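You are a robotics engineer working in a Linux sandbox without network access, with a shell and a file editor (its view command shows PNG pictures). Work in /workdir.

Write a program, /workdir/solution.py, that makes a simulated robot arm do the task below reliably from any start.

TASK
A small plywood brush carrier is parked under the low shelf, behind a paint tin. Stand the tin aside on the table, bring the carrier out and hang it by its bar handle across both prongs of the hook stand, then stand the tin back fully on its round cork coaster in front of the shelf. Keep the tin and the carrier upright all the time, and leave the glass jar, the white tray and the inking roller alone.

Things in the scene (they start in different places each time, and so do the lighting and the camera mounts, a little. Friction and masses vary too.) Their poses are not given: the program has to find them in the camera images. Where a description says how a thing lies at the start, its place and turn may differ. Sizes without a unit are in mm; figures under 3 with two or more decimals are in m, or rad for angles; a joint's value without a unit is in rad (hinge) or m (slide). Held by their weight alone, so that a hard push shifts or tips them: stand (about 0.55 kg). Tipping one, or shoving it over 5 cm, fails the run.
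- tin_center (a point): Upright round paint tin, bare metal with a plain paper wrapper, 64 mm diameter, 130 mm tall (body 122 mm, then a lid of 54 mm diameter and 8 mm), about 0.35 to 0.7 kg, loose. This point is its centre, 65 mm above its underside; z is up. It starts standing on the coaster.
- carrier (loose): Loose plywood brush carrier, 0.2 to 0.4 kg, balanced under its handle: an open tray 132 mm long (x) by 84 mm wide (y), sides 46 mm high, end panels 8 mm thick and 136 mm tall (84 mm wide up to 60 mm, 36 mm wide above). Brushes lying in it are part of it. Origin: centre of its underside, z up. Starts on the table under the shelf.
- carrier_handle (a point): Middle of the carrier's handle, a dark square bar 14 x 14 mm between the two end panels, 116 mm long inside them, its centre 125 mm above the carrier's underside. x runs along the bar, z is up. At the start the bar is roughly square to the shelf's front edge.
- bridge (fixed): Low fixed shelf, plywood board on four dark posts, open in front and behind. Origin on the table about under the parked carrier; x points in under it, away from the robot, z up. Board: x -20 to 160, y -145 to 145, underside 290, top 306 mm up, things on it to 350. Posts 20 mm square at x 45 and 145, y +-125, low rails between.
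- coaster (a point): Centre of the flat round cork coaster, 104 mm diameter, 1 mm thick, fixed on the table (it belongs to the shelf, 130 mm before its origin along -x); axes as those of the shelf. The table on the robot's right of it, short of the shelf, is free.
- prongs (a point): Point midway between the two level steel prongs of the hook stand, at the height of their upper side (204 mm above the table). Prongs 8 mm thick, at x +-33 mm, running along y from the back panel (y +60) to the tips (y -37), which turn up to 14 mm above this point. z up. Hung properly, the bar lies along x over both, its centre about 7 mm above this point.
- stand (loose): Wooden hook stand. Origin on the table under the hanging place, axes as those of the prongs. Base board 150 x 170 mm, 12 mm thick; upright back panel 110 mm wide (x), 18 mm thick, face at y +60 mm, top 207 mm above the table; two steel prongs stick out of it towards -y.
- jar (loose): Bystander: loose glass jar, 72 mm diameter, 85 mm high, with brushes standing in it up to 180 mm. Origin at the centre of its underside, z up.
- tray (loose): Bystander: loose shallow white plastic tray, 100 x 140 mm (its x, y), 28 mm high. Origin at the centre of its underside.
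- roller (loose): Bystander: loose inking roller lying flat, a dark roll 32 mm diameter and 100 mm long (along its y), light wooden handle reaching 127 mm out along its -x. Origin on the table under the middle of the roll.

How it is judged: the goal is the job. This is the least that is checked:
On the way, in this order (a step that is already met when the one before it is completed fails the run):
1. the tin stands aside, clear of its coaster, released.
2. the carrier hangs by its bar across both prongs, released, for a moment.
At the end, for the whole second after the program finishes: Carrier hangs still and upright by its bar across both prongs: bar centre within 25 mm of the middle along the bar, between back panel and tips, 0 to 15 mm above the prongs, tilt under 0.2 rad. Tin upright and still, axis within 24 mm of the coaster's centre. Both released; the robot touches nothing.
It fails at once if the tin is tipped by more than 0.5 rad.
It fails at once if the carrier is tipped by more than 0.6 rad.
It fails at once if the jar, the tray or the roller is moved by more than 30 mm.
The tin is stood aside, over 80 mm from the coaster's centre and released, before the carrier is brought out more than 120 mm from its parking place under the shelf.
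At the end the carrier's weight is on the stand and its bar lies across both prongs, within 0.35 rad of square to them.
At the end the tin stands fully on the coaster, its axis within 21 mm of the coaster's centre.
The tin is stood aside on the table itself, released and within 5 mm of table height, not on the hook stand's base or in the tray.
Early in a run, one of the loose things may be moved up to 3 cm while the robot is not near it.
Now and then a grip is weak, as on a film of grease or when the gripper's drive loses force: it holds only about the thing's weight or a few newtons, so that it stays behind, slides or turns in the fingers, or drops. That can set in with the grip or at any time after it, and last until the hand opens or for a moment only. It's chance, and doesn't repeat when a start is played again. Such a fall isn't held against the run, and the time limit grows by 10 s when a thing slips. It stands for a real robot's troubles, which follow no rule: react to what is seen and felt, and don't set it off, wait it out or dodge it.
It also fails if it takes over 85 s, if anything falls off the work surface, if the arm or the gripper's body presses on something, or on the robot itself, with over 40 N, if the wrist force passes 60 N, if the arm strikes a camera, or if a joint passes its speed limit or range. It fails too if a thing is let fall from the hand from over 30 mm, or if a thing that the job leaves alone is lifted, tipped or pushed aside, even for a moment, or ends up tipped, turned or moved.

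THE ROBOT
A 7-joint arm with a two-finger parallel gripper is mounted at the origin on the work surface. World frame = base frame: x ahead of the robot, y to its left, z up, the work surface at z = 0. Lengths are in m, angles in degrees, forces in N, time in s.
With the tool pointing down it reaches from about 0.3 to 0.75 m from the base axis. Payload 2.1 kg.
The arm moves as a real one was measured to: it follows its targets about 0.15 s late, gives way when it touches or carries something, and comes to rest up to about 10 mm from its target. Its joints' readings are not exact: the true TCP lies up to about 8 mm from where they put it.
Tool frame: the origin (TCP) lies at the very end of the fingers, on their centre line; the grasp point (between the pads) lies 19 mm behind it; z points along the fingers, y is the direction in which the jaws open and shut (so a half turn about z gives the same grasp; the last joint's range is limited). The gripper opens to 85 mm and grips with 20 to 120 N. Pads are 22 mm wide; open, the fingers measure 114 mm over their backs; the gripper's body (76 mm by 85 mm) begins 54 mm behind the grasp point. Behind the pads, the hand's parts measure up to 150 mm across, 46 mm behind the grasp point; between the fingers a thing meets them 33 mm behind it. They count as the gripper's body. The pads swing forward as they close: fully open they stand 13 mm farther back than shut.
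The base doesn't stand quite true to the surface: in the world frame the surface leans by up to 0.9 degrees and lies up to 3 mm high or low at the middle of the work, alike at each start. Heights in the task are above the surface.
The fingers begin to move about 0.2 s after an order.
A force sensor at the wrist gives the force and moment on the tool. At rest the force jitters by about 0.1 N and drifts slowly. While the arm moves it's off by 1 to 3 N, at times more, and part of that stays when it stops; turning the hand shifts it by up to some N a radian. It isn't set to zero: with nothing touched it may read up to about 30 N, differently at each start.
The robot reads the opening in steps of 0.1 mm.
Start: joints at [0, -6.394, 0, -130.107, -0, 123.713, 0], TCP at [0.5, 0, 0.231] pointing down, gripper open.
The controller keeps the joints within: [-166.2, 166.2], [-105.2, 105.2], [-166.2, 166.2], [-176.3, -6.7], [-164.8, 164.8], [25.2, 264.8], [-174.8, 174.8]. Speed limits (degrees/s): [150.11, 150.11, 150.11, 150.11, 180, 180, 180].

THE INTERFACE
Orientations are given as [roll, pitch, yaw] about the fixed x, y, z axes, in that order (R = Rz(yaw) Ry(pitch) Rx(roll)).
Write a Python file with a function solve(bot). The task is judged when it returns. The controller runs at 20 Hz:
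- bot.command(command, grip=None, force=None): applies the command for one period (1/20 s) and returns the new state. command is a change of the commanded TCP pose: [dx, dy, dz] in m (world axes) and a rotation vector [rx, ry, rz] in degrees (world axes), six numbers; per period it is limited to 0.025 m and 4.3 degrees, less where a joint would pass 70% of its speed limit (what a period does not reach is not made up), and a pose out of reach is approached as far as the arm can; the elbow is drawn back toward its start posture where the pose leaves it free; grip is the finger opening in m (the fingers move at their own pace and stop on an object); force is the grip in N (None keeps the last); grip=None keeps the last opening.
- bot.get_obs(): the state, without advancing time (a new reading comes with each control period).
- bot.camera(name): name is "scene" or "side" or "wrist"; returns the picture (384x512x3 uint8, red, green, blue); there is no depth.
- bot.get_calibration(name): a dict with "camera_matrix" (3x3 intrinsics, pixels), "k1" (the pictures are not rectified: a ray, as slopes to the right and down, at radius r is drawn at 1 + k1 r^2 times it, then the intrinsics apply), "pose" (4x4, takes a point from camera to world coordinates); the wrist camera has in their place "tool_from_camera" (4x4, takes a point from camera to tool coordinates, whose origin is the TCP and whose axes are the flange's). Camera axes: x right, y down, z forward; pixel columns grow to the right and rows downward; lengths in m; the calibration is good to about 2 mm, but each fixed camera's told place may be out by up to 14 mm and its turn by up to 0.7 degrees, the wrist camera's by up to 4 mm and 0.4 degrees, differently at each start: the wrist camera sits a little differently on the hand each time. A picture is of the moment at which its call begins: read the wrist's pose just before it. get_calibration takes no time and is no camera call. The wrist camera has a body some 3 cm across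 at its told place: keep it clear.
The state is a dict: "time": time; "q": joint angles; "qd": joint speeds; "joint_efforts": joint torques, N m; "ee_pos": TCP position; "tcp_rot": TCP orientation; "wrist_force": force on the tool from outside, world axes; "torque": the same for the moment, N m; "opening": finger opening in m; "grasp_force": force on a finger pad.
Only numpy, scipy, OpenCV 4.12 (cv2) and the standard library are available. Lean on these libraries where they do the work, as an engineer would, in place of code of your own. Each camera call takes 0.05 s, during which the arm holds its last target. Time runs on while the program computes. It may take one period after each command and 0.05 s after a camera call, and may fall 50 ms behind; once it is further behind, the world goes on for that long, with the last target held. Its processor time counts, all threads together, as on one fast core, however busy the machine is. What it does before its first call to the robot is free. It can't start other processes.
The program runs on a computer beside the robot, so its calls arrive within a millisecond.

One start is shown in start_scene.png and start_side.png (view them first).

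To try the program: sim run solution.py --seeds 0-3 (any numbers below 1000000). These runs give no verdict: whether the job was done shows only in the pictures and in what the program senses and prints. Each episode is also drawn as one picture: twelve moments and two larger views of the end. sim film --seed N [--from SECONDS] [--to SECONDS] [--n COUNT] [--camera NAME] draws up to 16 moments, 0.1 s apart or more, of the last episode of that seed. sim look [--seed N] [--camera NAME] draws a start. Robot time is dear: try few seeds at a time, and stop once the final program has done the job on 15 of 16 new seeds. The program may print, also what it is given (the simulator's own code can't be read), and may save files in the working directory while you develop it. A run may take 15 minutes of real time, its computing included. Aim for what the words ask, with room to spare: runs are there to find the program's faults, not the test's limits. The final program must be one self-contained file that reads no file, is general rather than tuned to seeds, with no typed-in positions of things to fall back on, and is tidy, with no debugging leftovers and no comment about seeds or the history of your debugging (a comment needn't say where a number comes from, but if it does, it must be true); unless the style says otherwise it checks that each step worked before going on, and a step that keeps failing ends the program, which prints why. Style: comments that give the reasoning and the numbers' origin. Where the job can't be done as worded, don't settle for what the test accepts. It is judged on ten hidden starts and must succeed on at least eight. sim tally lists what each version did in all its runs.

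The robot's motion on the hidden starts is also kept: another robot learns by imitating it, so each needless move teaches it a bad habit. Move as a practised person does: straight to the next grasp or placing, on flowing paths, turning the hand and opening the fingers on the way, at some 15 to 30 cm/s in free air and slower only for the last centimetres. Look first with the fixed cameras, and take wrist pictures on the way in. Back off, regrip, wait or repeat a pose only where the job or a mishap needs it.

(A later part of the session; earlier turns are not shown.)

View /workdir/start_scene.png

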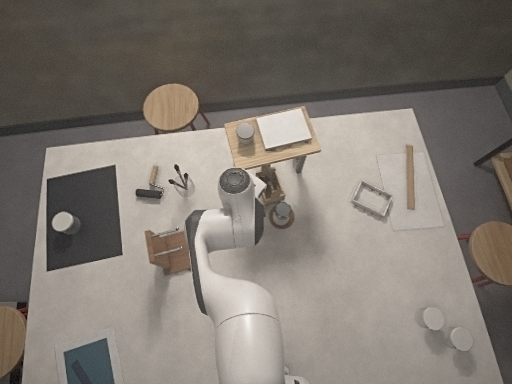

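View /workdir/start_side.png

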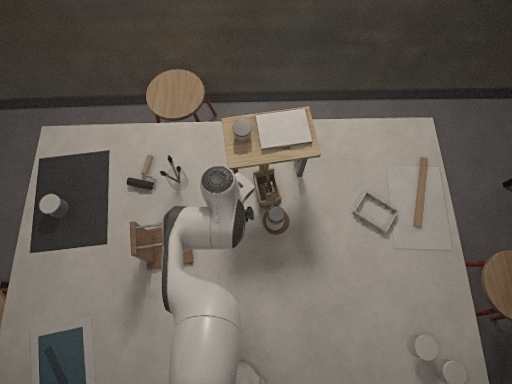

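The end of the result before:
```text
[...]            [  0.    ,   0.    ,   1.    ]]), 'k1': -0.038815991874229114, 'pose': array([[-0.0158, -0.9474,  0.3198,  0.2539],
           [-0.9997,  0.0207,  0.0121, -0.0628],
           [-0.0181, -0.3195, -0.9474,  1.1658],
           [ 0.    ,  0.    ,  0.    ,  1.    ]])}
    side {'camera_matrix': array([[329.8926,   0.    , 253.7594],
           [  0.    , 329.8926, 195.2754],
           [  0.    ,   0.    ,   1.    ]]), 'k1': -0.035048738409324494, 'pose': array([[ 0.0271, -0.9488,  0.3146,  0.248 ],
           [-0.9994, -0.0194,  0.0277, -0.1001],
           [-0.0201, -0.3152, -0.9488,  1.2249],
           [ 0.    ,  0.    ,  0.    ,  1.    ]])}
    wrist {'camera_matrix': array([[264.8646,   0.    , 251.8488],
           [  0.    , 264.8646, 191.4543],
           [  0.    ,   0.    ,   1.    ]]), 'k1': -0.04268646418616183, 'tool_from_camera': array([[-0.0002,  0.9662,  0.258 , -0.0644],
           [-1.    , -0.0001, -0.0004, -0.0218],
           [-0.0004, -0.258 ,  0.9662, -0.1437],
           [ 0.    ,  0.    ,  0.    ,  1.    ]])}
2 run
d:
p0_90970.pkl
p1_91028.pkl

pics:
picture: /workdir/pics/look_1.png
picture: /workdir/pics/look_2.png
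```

```bash
cd /workdir; for s in 3 4 5 6 7 8; do sim look --seed $s; done; python3 -c "
import cv2,glob,pickle
for f in sorted(glob.glob('pics/*')): print(f,cv2.imread(f).shape)
import numpy as np
for i,f in enumerate(sorted(glob.glob('d/p*'))):
    d=pickle.load(open(f,'rb'))
    cv2.imwrite('d/v%d.png'%i,np.vstack([np.hstack([cv2.resize(d[n][60:320,100:420,::-1],None,fx=3,fy=3,interpolation=cv2.INTER_CUBIC) for n in ('scene','side')]),np.hstack([cv2.resize(d['wrist'][:,:,::-1],(960,720)),np.zeros((720,960,3),np.uint8)])]))
"
```

View /workdir/d/v0.png

View /workdir/d/v1.png

```text
picture: /workdir/pics/look_3.png
picture: /workdir/pics/look_4.png
picture: /workdir/pics/look_5.png
picture: /workdir/pics/look_6.png
picture: /workdir/pics/look_7.png
picture: /workdir/pics/look_8.png
pics/look_1.png (384, 512, 3)
pics/look_2.png (384, 512, 3)
pics/look_3.png (384, 512, 3)
pics/look_4.png (384, 512, 3)
pics/look_5.png (384, 512, 3)
pics/look_6.png (384, 512, 3)
pics/look_7.png (384, 512, 3)
pics/look_8.png (384, 512, 3)
```

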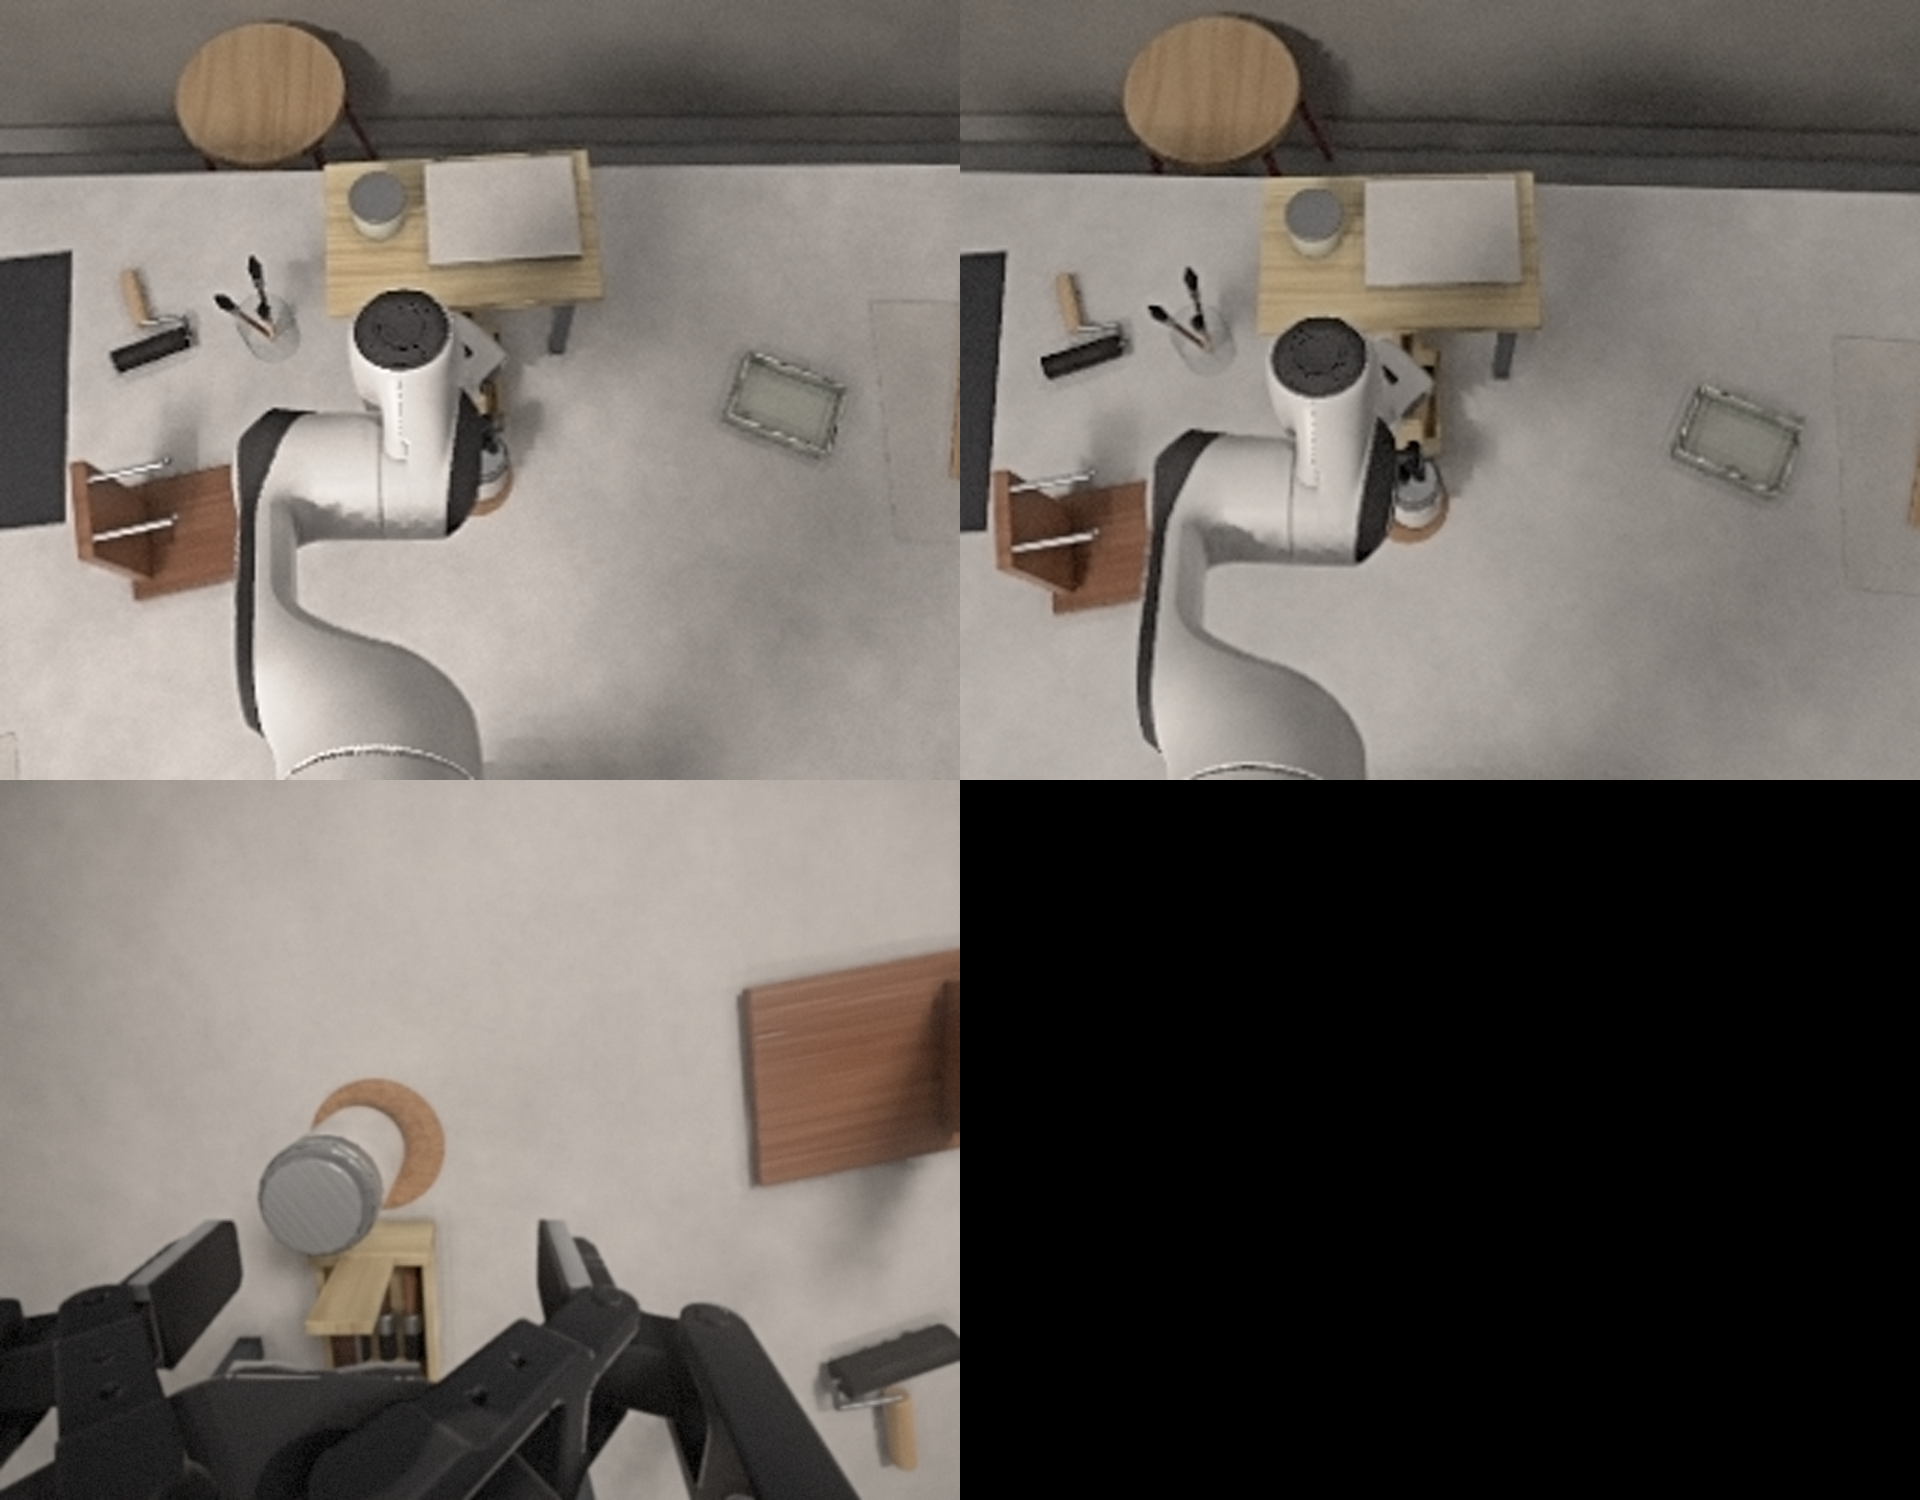

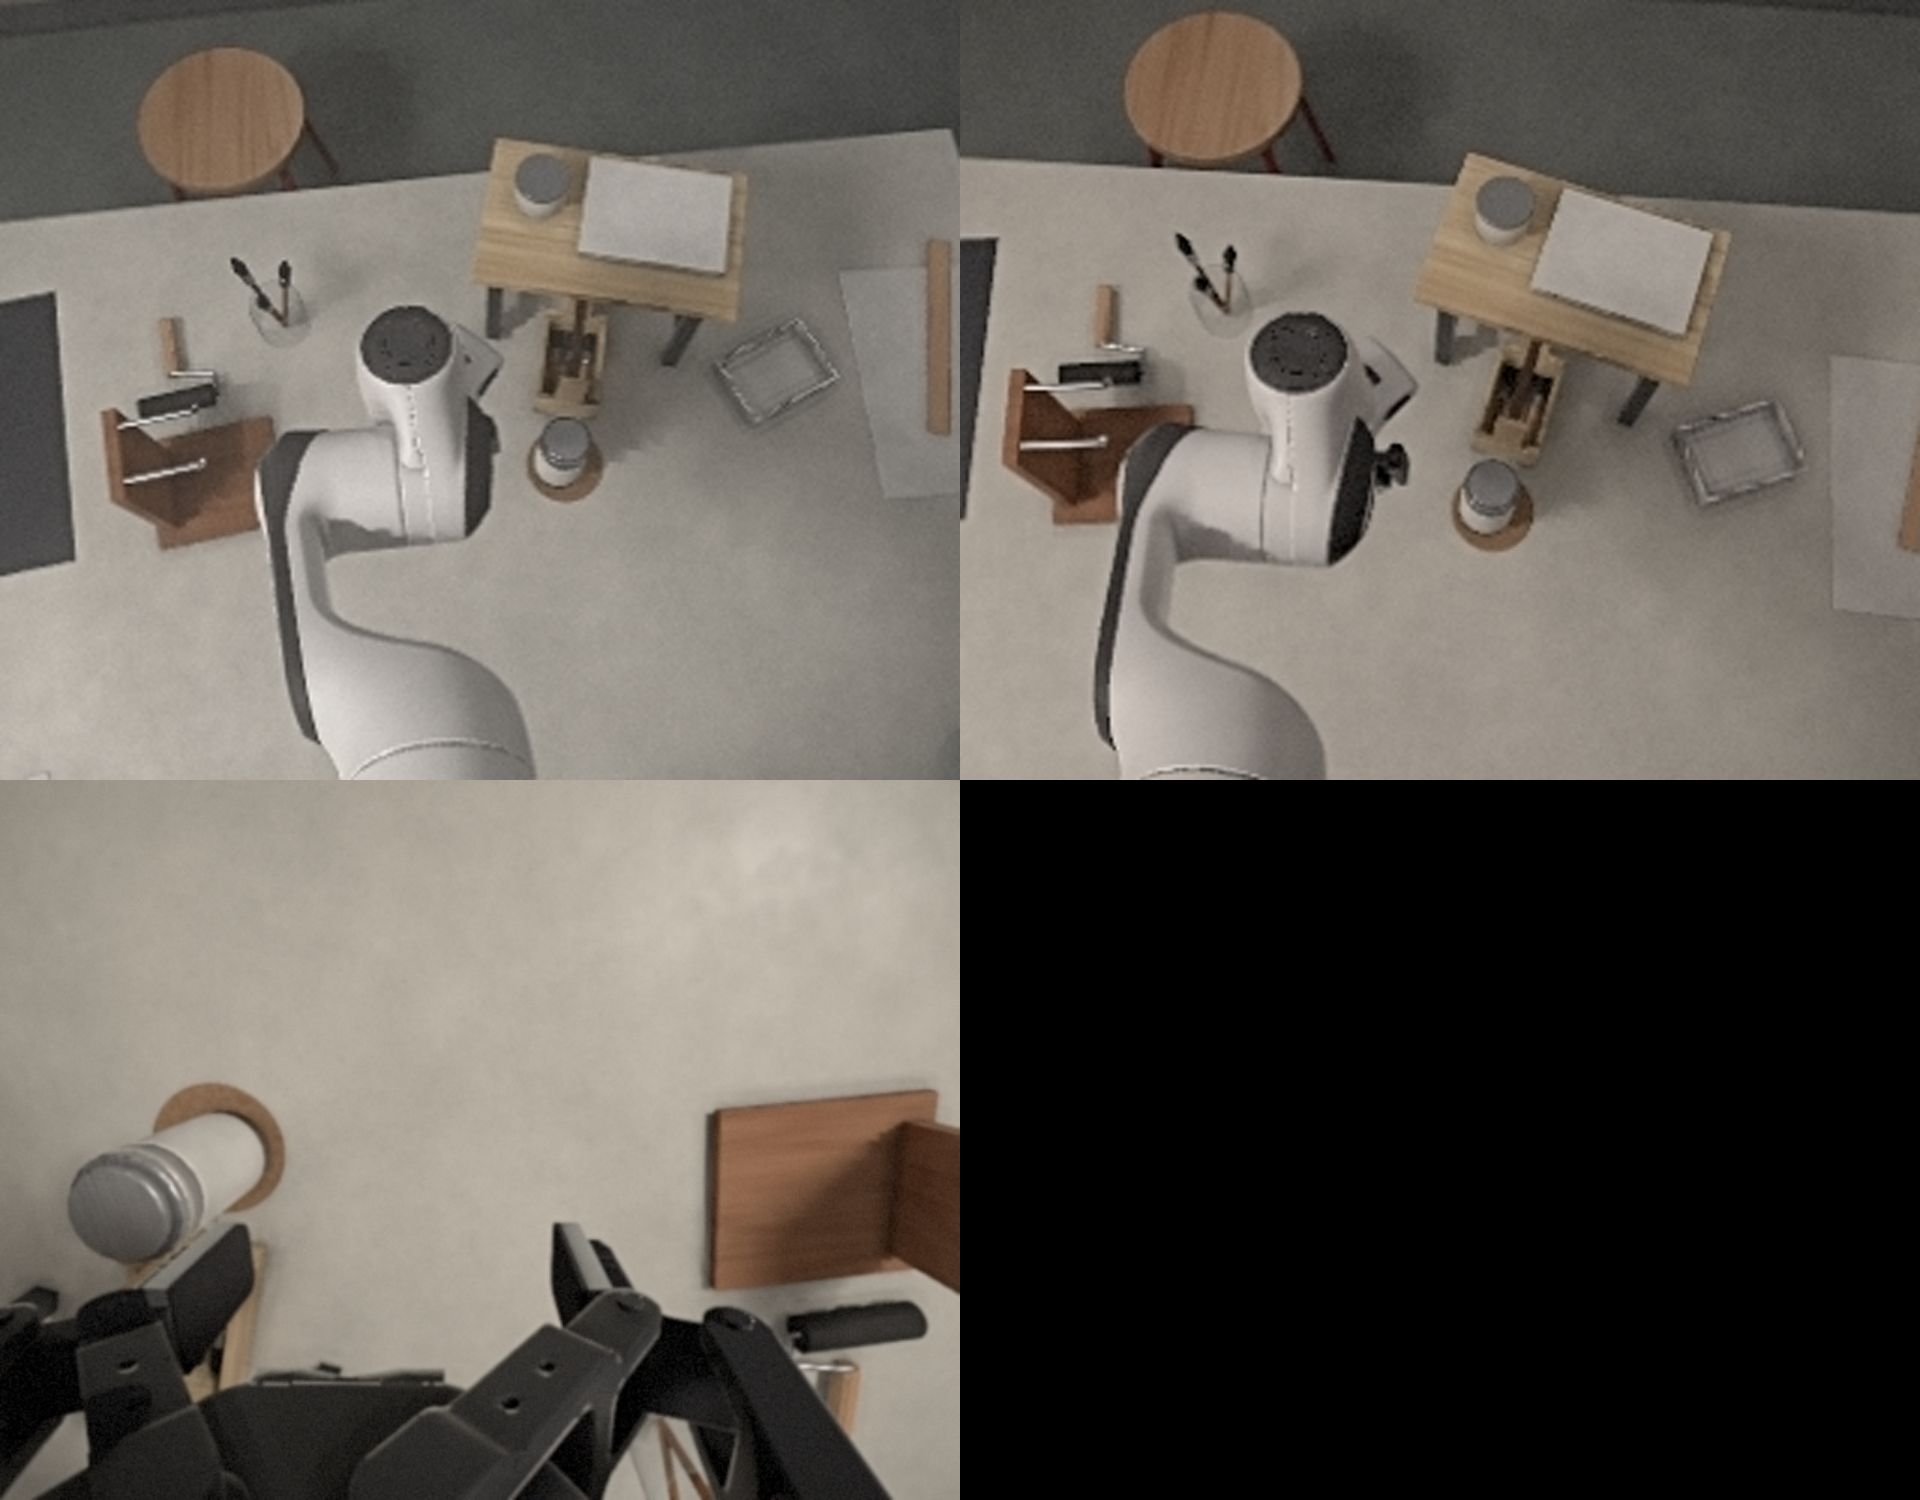

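```bash
cd /workdir; rm d/p*; cat > probe.py <<'E'
import numpy as np, cv2, pickle, time, os
def solve(bot):
    o=bot.get_obs()
    d={'obs':o}
    for n in ('scene','side','wrist'):
        d[n]=bot.camera(n); d[n+'_c']=bot.get_calibration(n)
    k=int(abs(d['scene_c']['pose'][2][3])*1e6)
    pickle.dump(d,open('/workdir/d/p%d.pkl'%(k),'wb'))
    print(k)
E
sim run probe.py --seeds 0-15 | grep -v peaks | grep -v printed | paste - - | tee d/map.txt; python3 -c "
import cv2,glob,pickle,os,re
import numpy as np
for l in open('d/map.txt'):
    m=re.match(r'seed (\d+):.*\s(\d+)$',l.strip())
    if m: os.rename('d/p%s.pkl'%m[2],'d/s%s.pkl'%m[1])
D=[pickle.load(open('d/s%d.pkl'%i,'rb')) for i in range(16)]
cv2.imwrite('d/a.png',np.vstack([np.hstack([cv2.resize(D[4*i+j]['side'][70:310,80:420,::-1],None,fx=1.5,fy=1.5) for j in range(4)]) for i in range(4)]))
cv2.imwrite('d/b.png',np.vstack([np.hstack([D[4*i+j]['wrist'][:,:,::-1] for j in range(4)]) for i in range(4)]))
"
```

View /workdir/d/a.png

View /workdir/d/b.png

```text
seed 0: ran (1.45 s)	    1212099
seed 1: ran (1.45 s)	    1165804
seed 2: ran (1.45 s)	    1190120
seed 3: ran (1.45 s)	    1191785
seed 4: ran (1.45 s)	    1198588
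seed 5: ran (1.45 s)	    1194550
seed 6: ran (1.45 s)	    1203518
seed 7: ran (1.45 s)	    1167885
seed 8: ran (1.45 s)	    1167458
seed 9: ran (1.45 s)	    1181184
seed 10: ran (1.45 s)	    1194250
seed 11: ran (1.45 s)	    1191293
seed 12: ran (1.45 s)	    1200163
seed 13: ran (1.45 s)	    1197258
seed 14: ran (1.45 s)	    1186505
seed 15: ran (1.45 s)	    1174663
16 run
```

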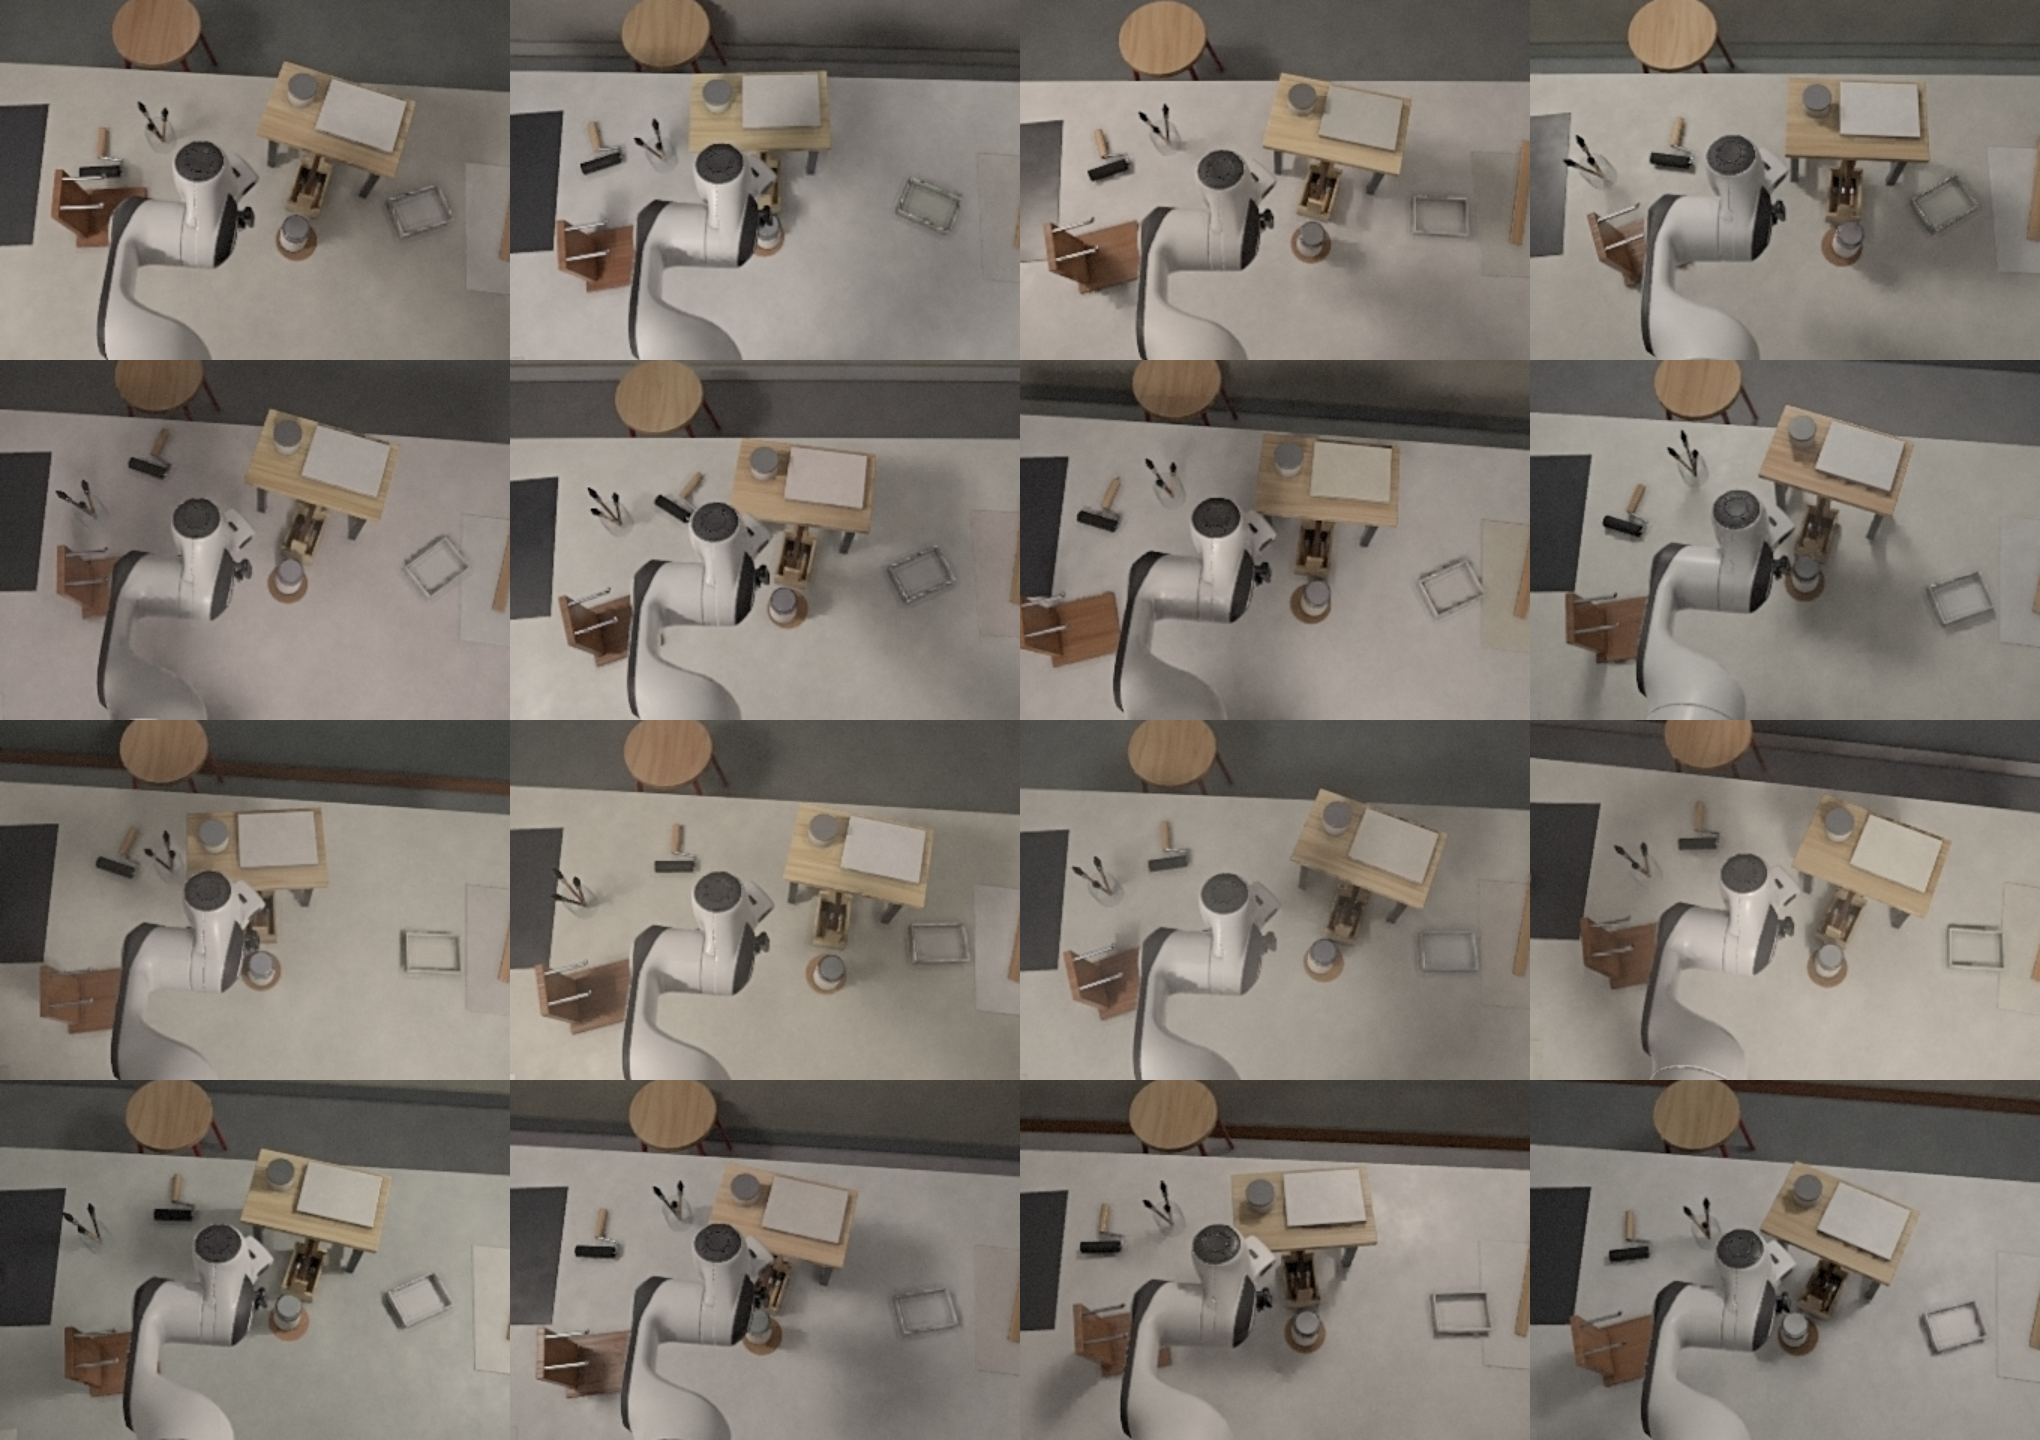

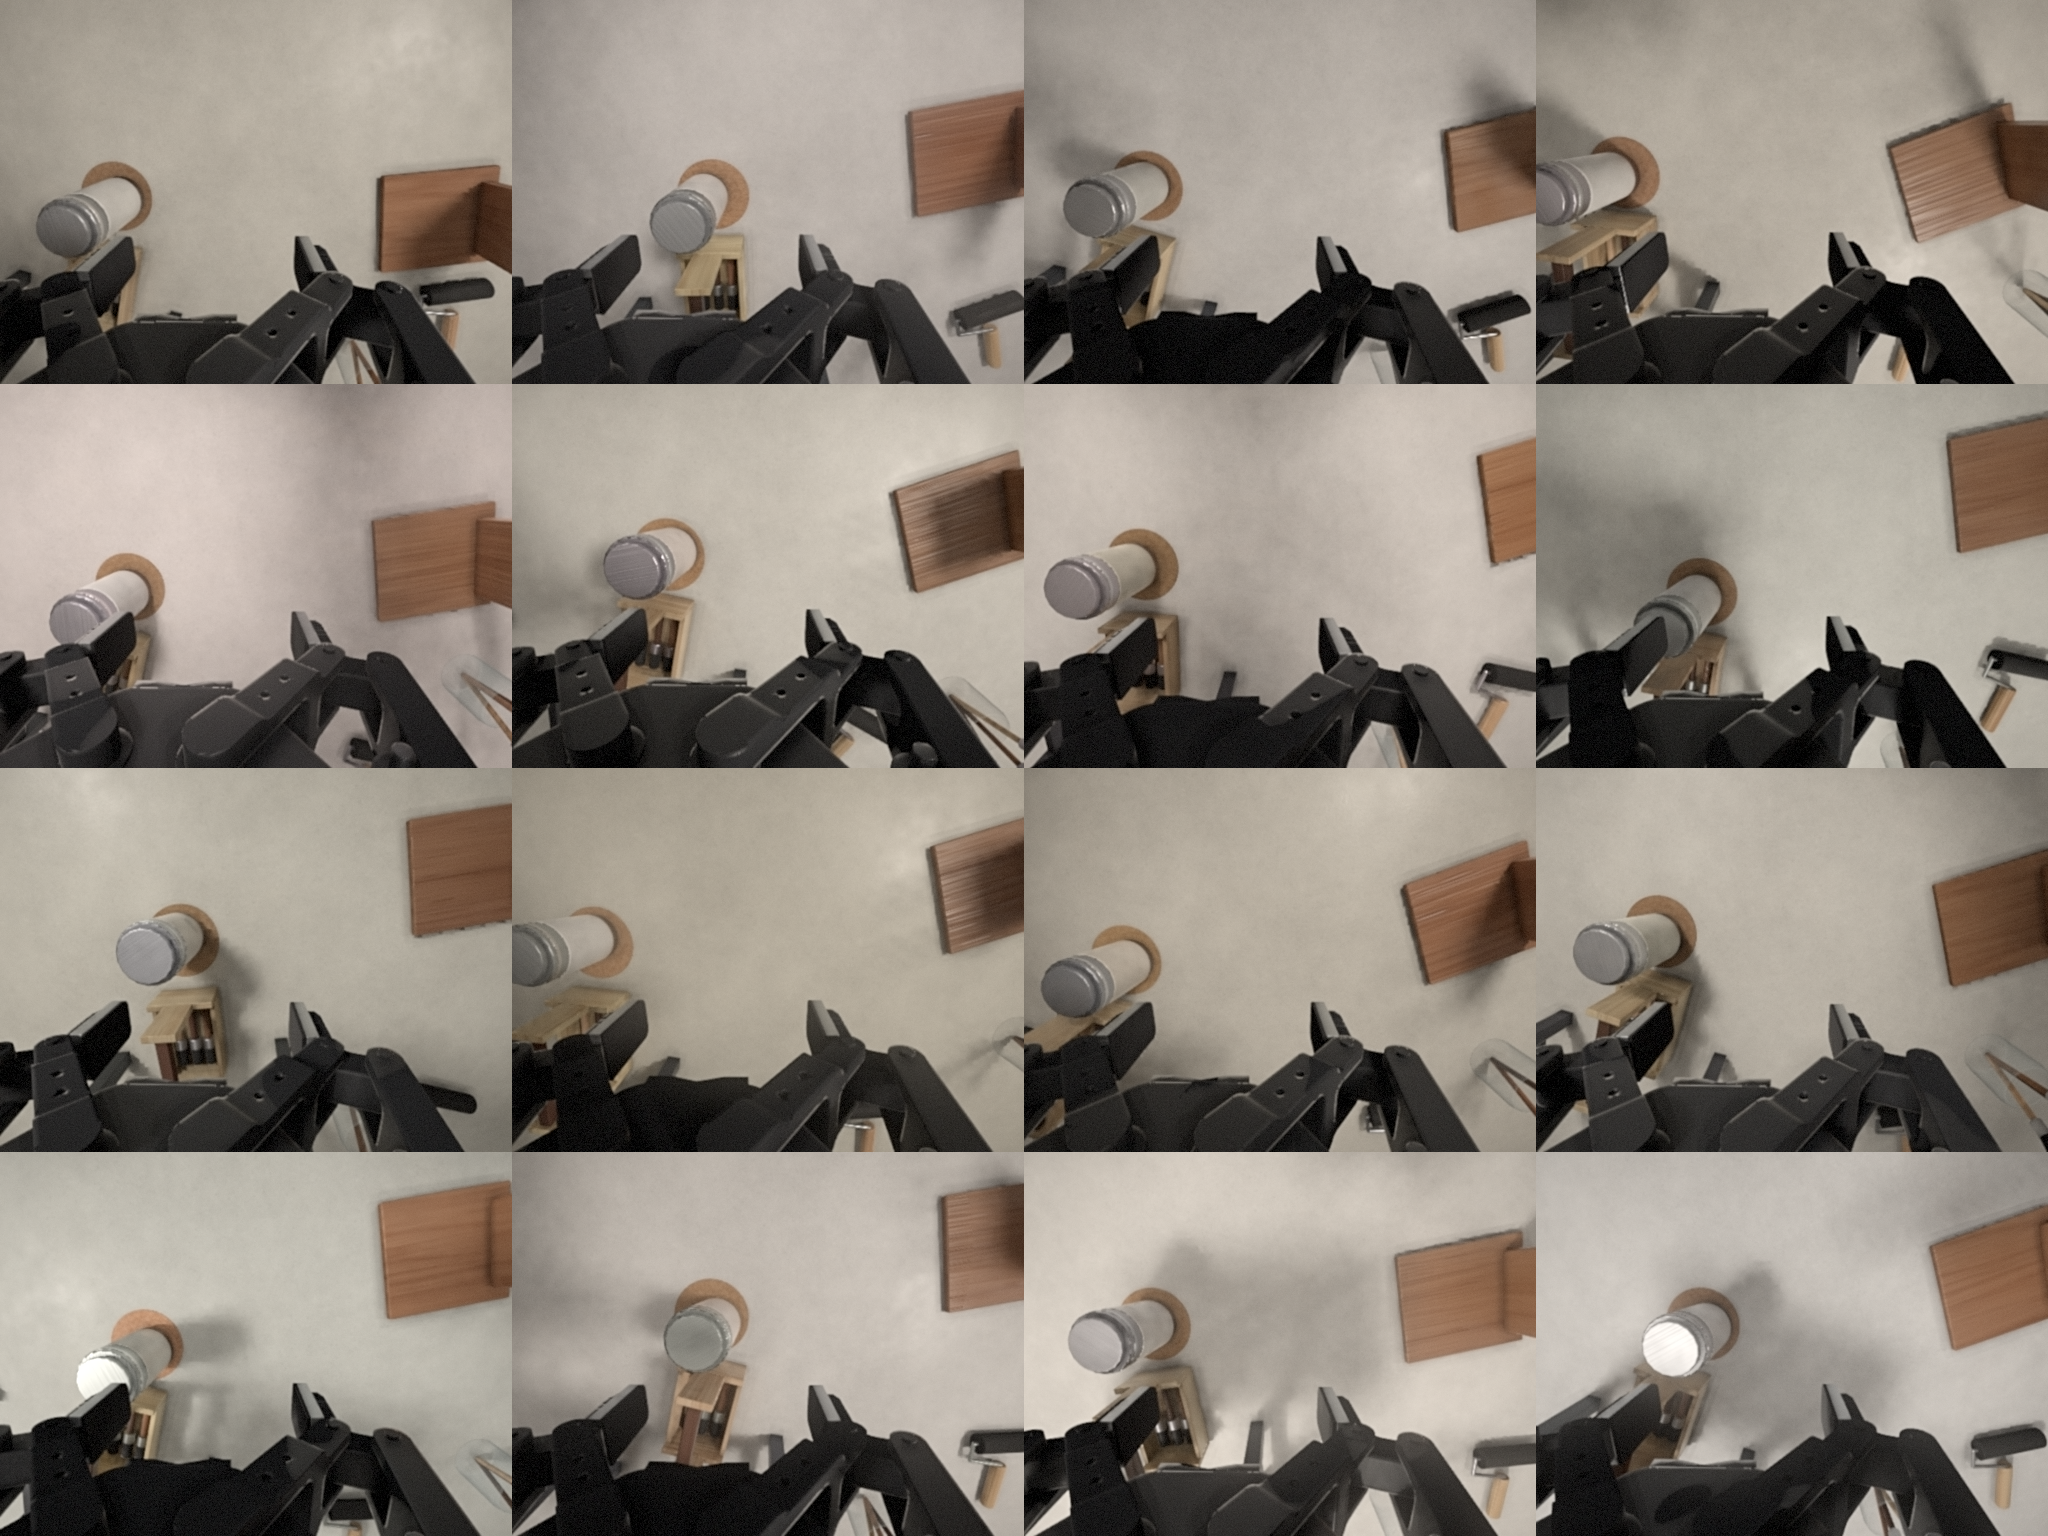

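```bash
cd /workdir; cat > kin.py <<'E'
import numpy as np
from scipy.spatial.transform import Rotation as R
DH=[(0,.333,0),(0,0,-90),(0,.316,90),(.0825,0,90),(-.0825,.384,-90),(0,0,90),(.088,0,90),(0,.107,0)]
def fk(q):
    T=np.eye(4);out=[]
    for (a,d,al),t in zip(DH,list(np.radians(q))+[0]):
        al=np.radians(al);ca,sa,c,s=np.cos(al),np.sin(al),np.cos(t),np.sin(t)
        T=T@np.array([[c,-s,0,a],[s*ca,c*ca,-sa,-d*sa],[s*sa,c*sa,ca,d*ca],[0,0,0,1]]);out.append(T)
    return out
if __name__=='__main__':
    print(fk([0,-6.394,0,-130.107,0,123.713,0])[-1].round(4))
E
python3 kin.py; python3 -c "
import cv2,pickle,numpy as np
D=[pickle.load(open('d/s%d.pkl'%i,'rb')) for i in range(16)]
def ch(im):
    f=cv2.GaussianBlur(im.astype(np.float32),(0,0),0.8)+8
    l=np.log(f); a=l[...,0]-l[...,1]; b=l[...,1]-l[...,2]
    a-=np.median(a);b-=np.median(b)
    return np.hstack([np.clip(a*400+30,0,255),np.clip(b*400+30,0,255)]).astype(np.uint8)
cv2.imwrite('d/a.png',np.vstack([np.hstack([ch(D[i]['side']),ch(D[i]['wrist'])]) for i in (1,4,8,14)]))
cv2.imwrite('d/b.png',np.hstack([cv2.resize(D[i]['wrist'][110:330,80:280,::-1],None,fx=4,fy=4,interpolation=cv2.INTER_CUBIC) for i in (8,13)]))
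"
```

View /workdir/d/a.png

View /workdir/d/b.png

```text
[[ 1.     -0.     -0.      0.5   ]
 [-0.     -1.     -0.     -0.    ]
 [ 0.      0.     -1.      0.4047]
 [ 0.      0.      0.      1.    ]]
```

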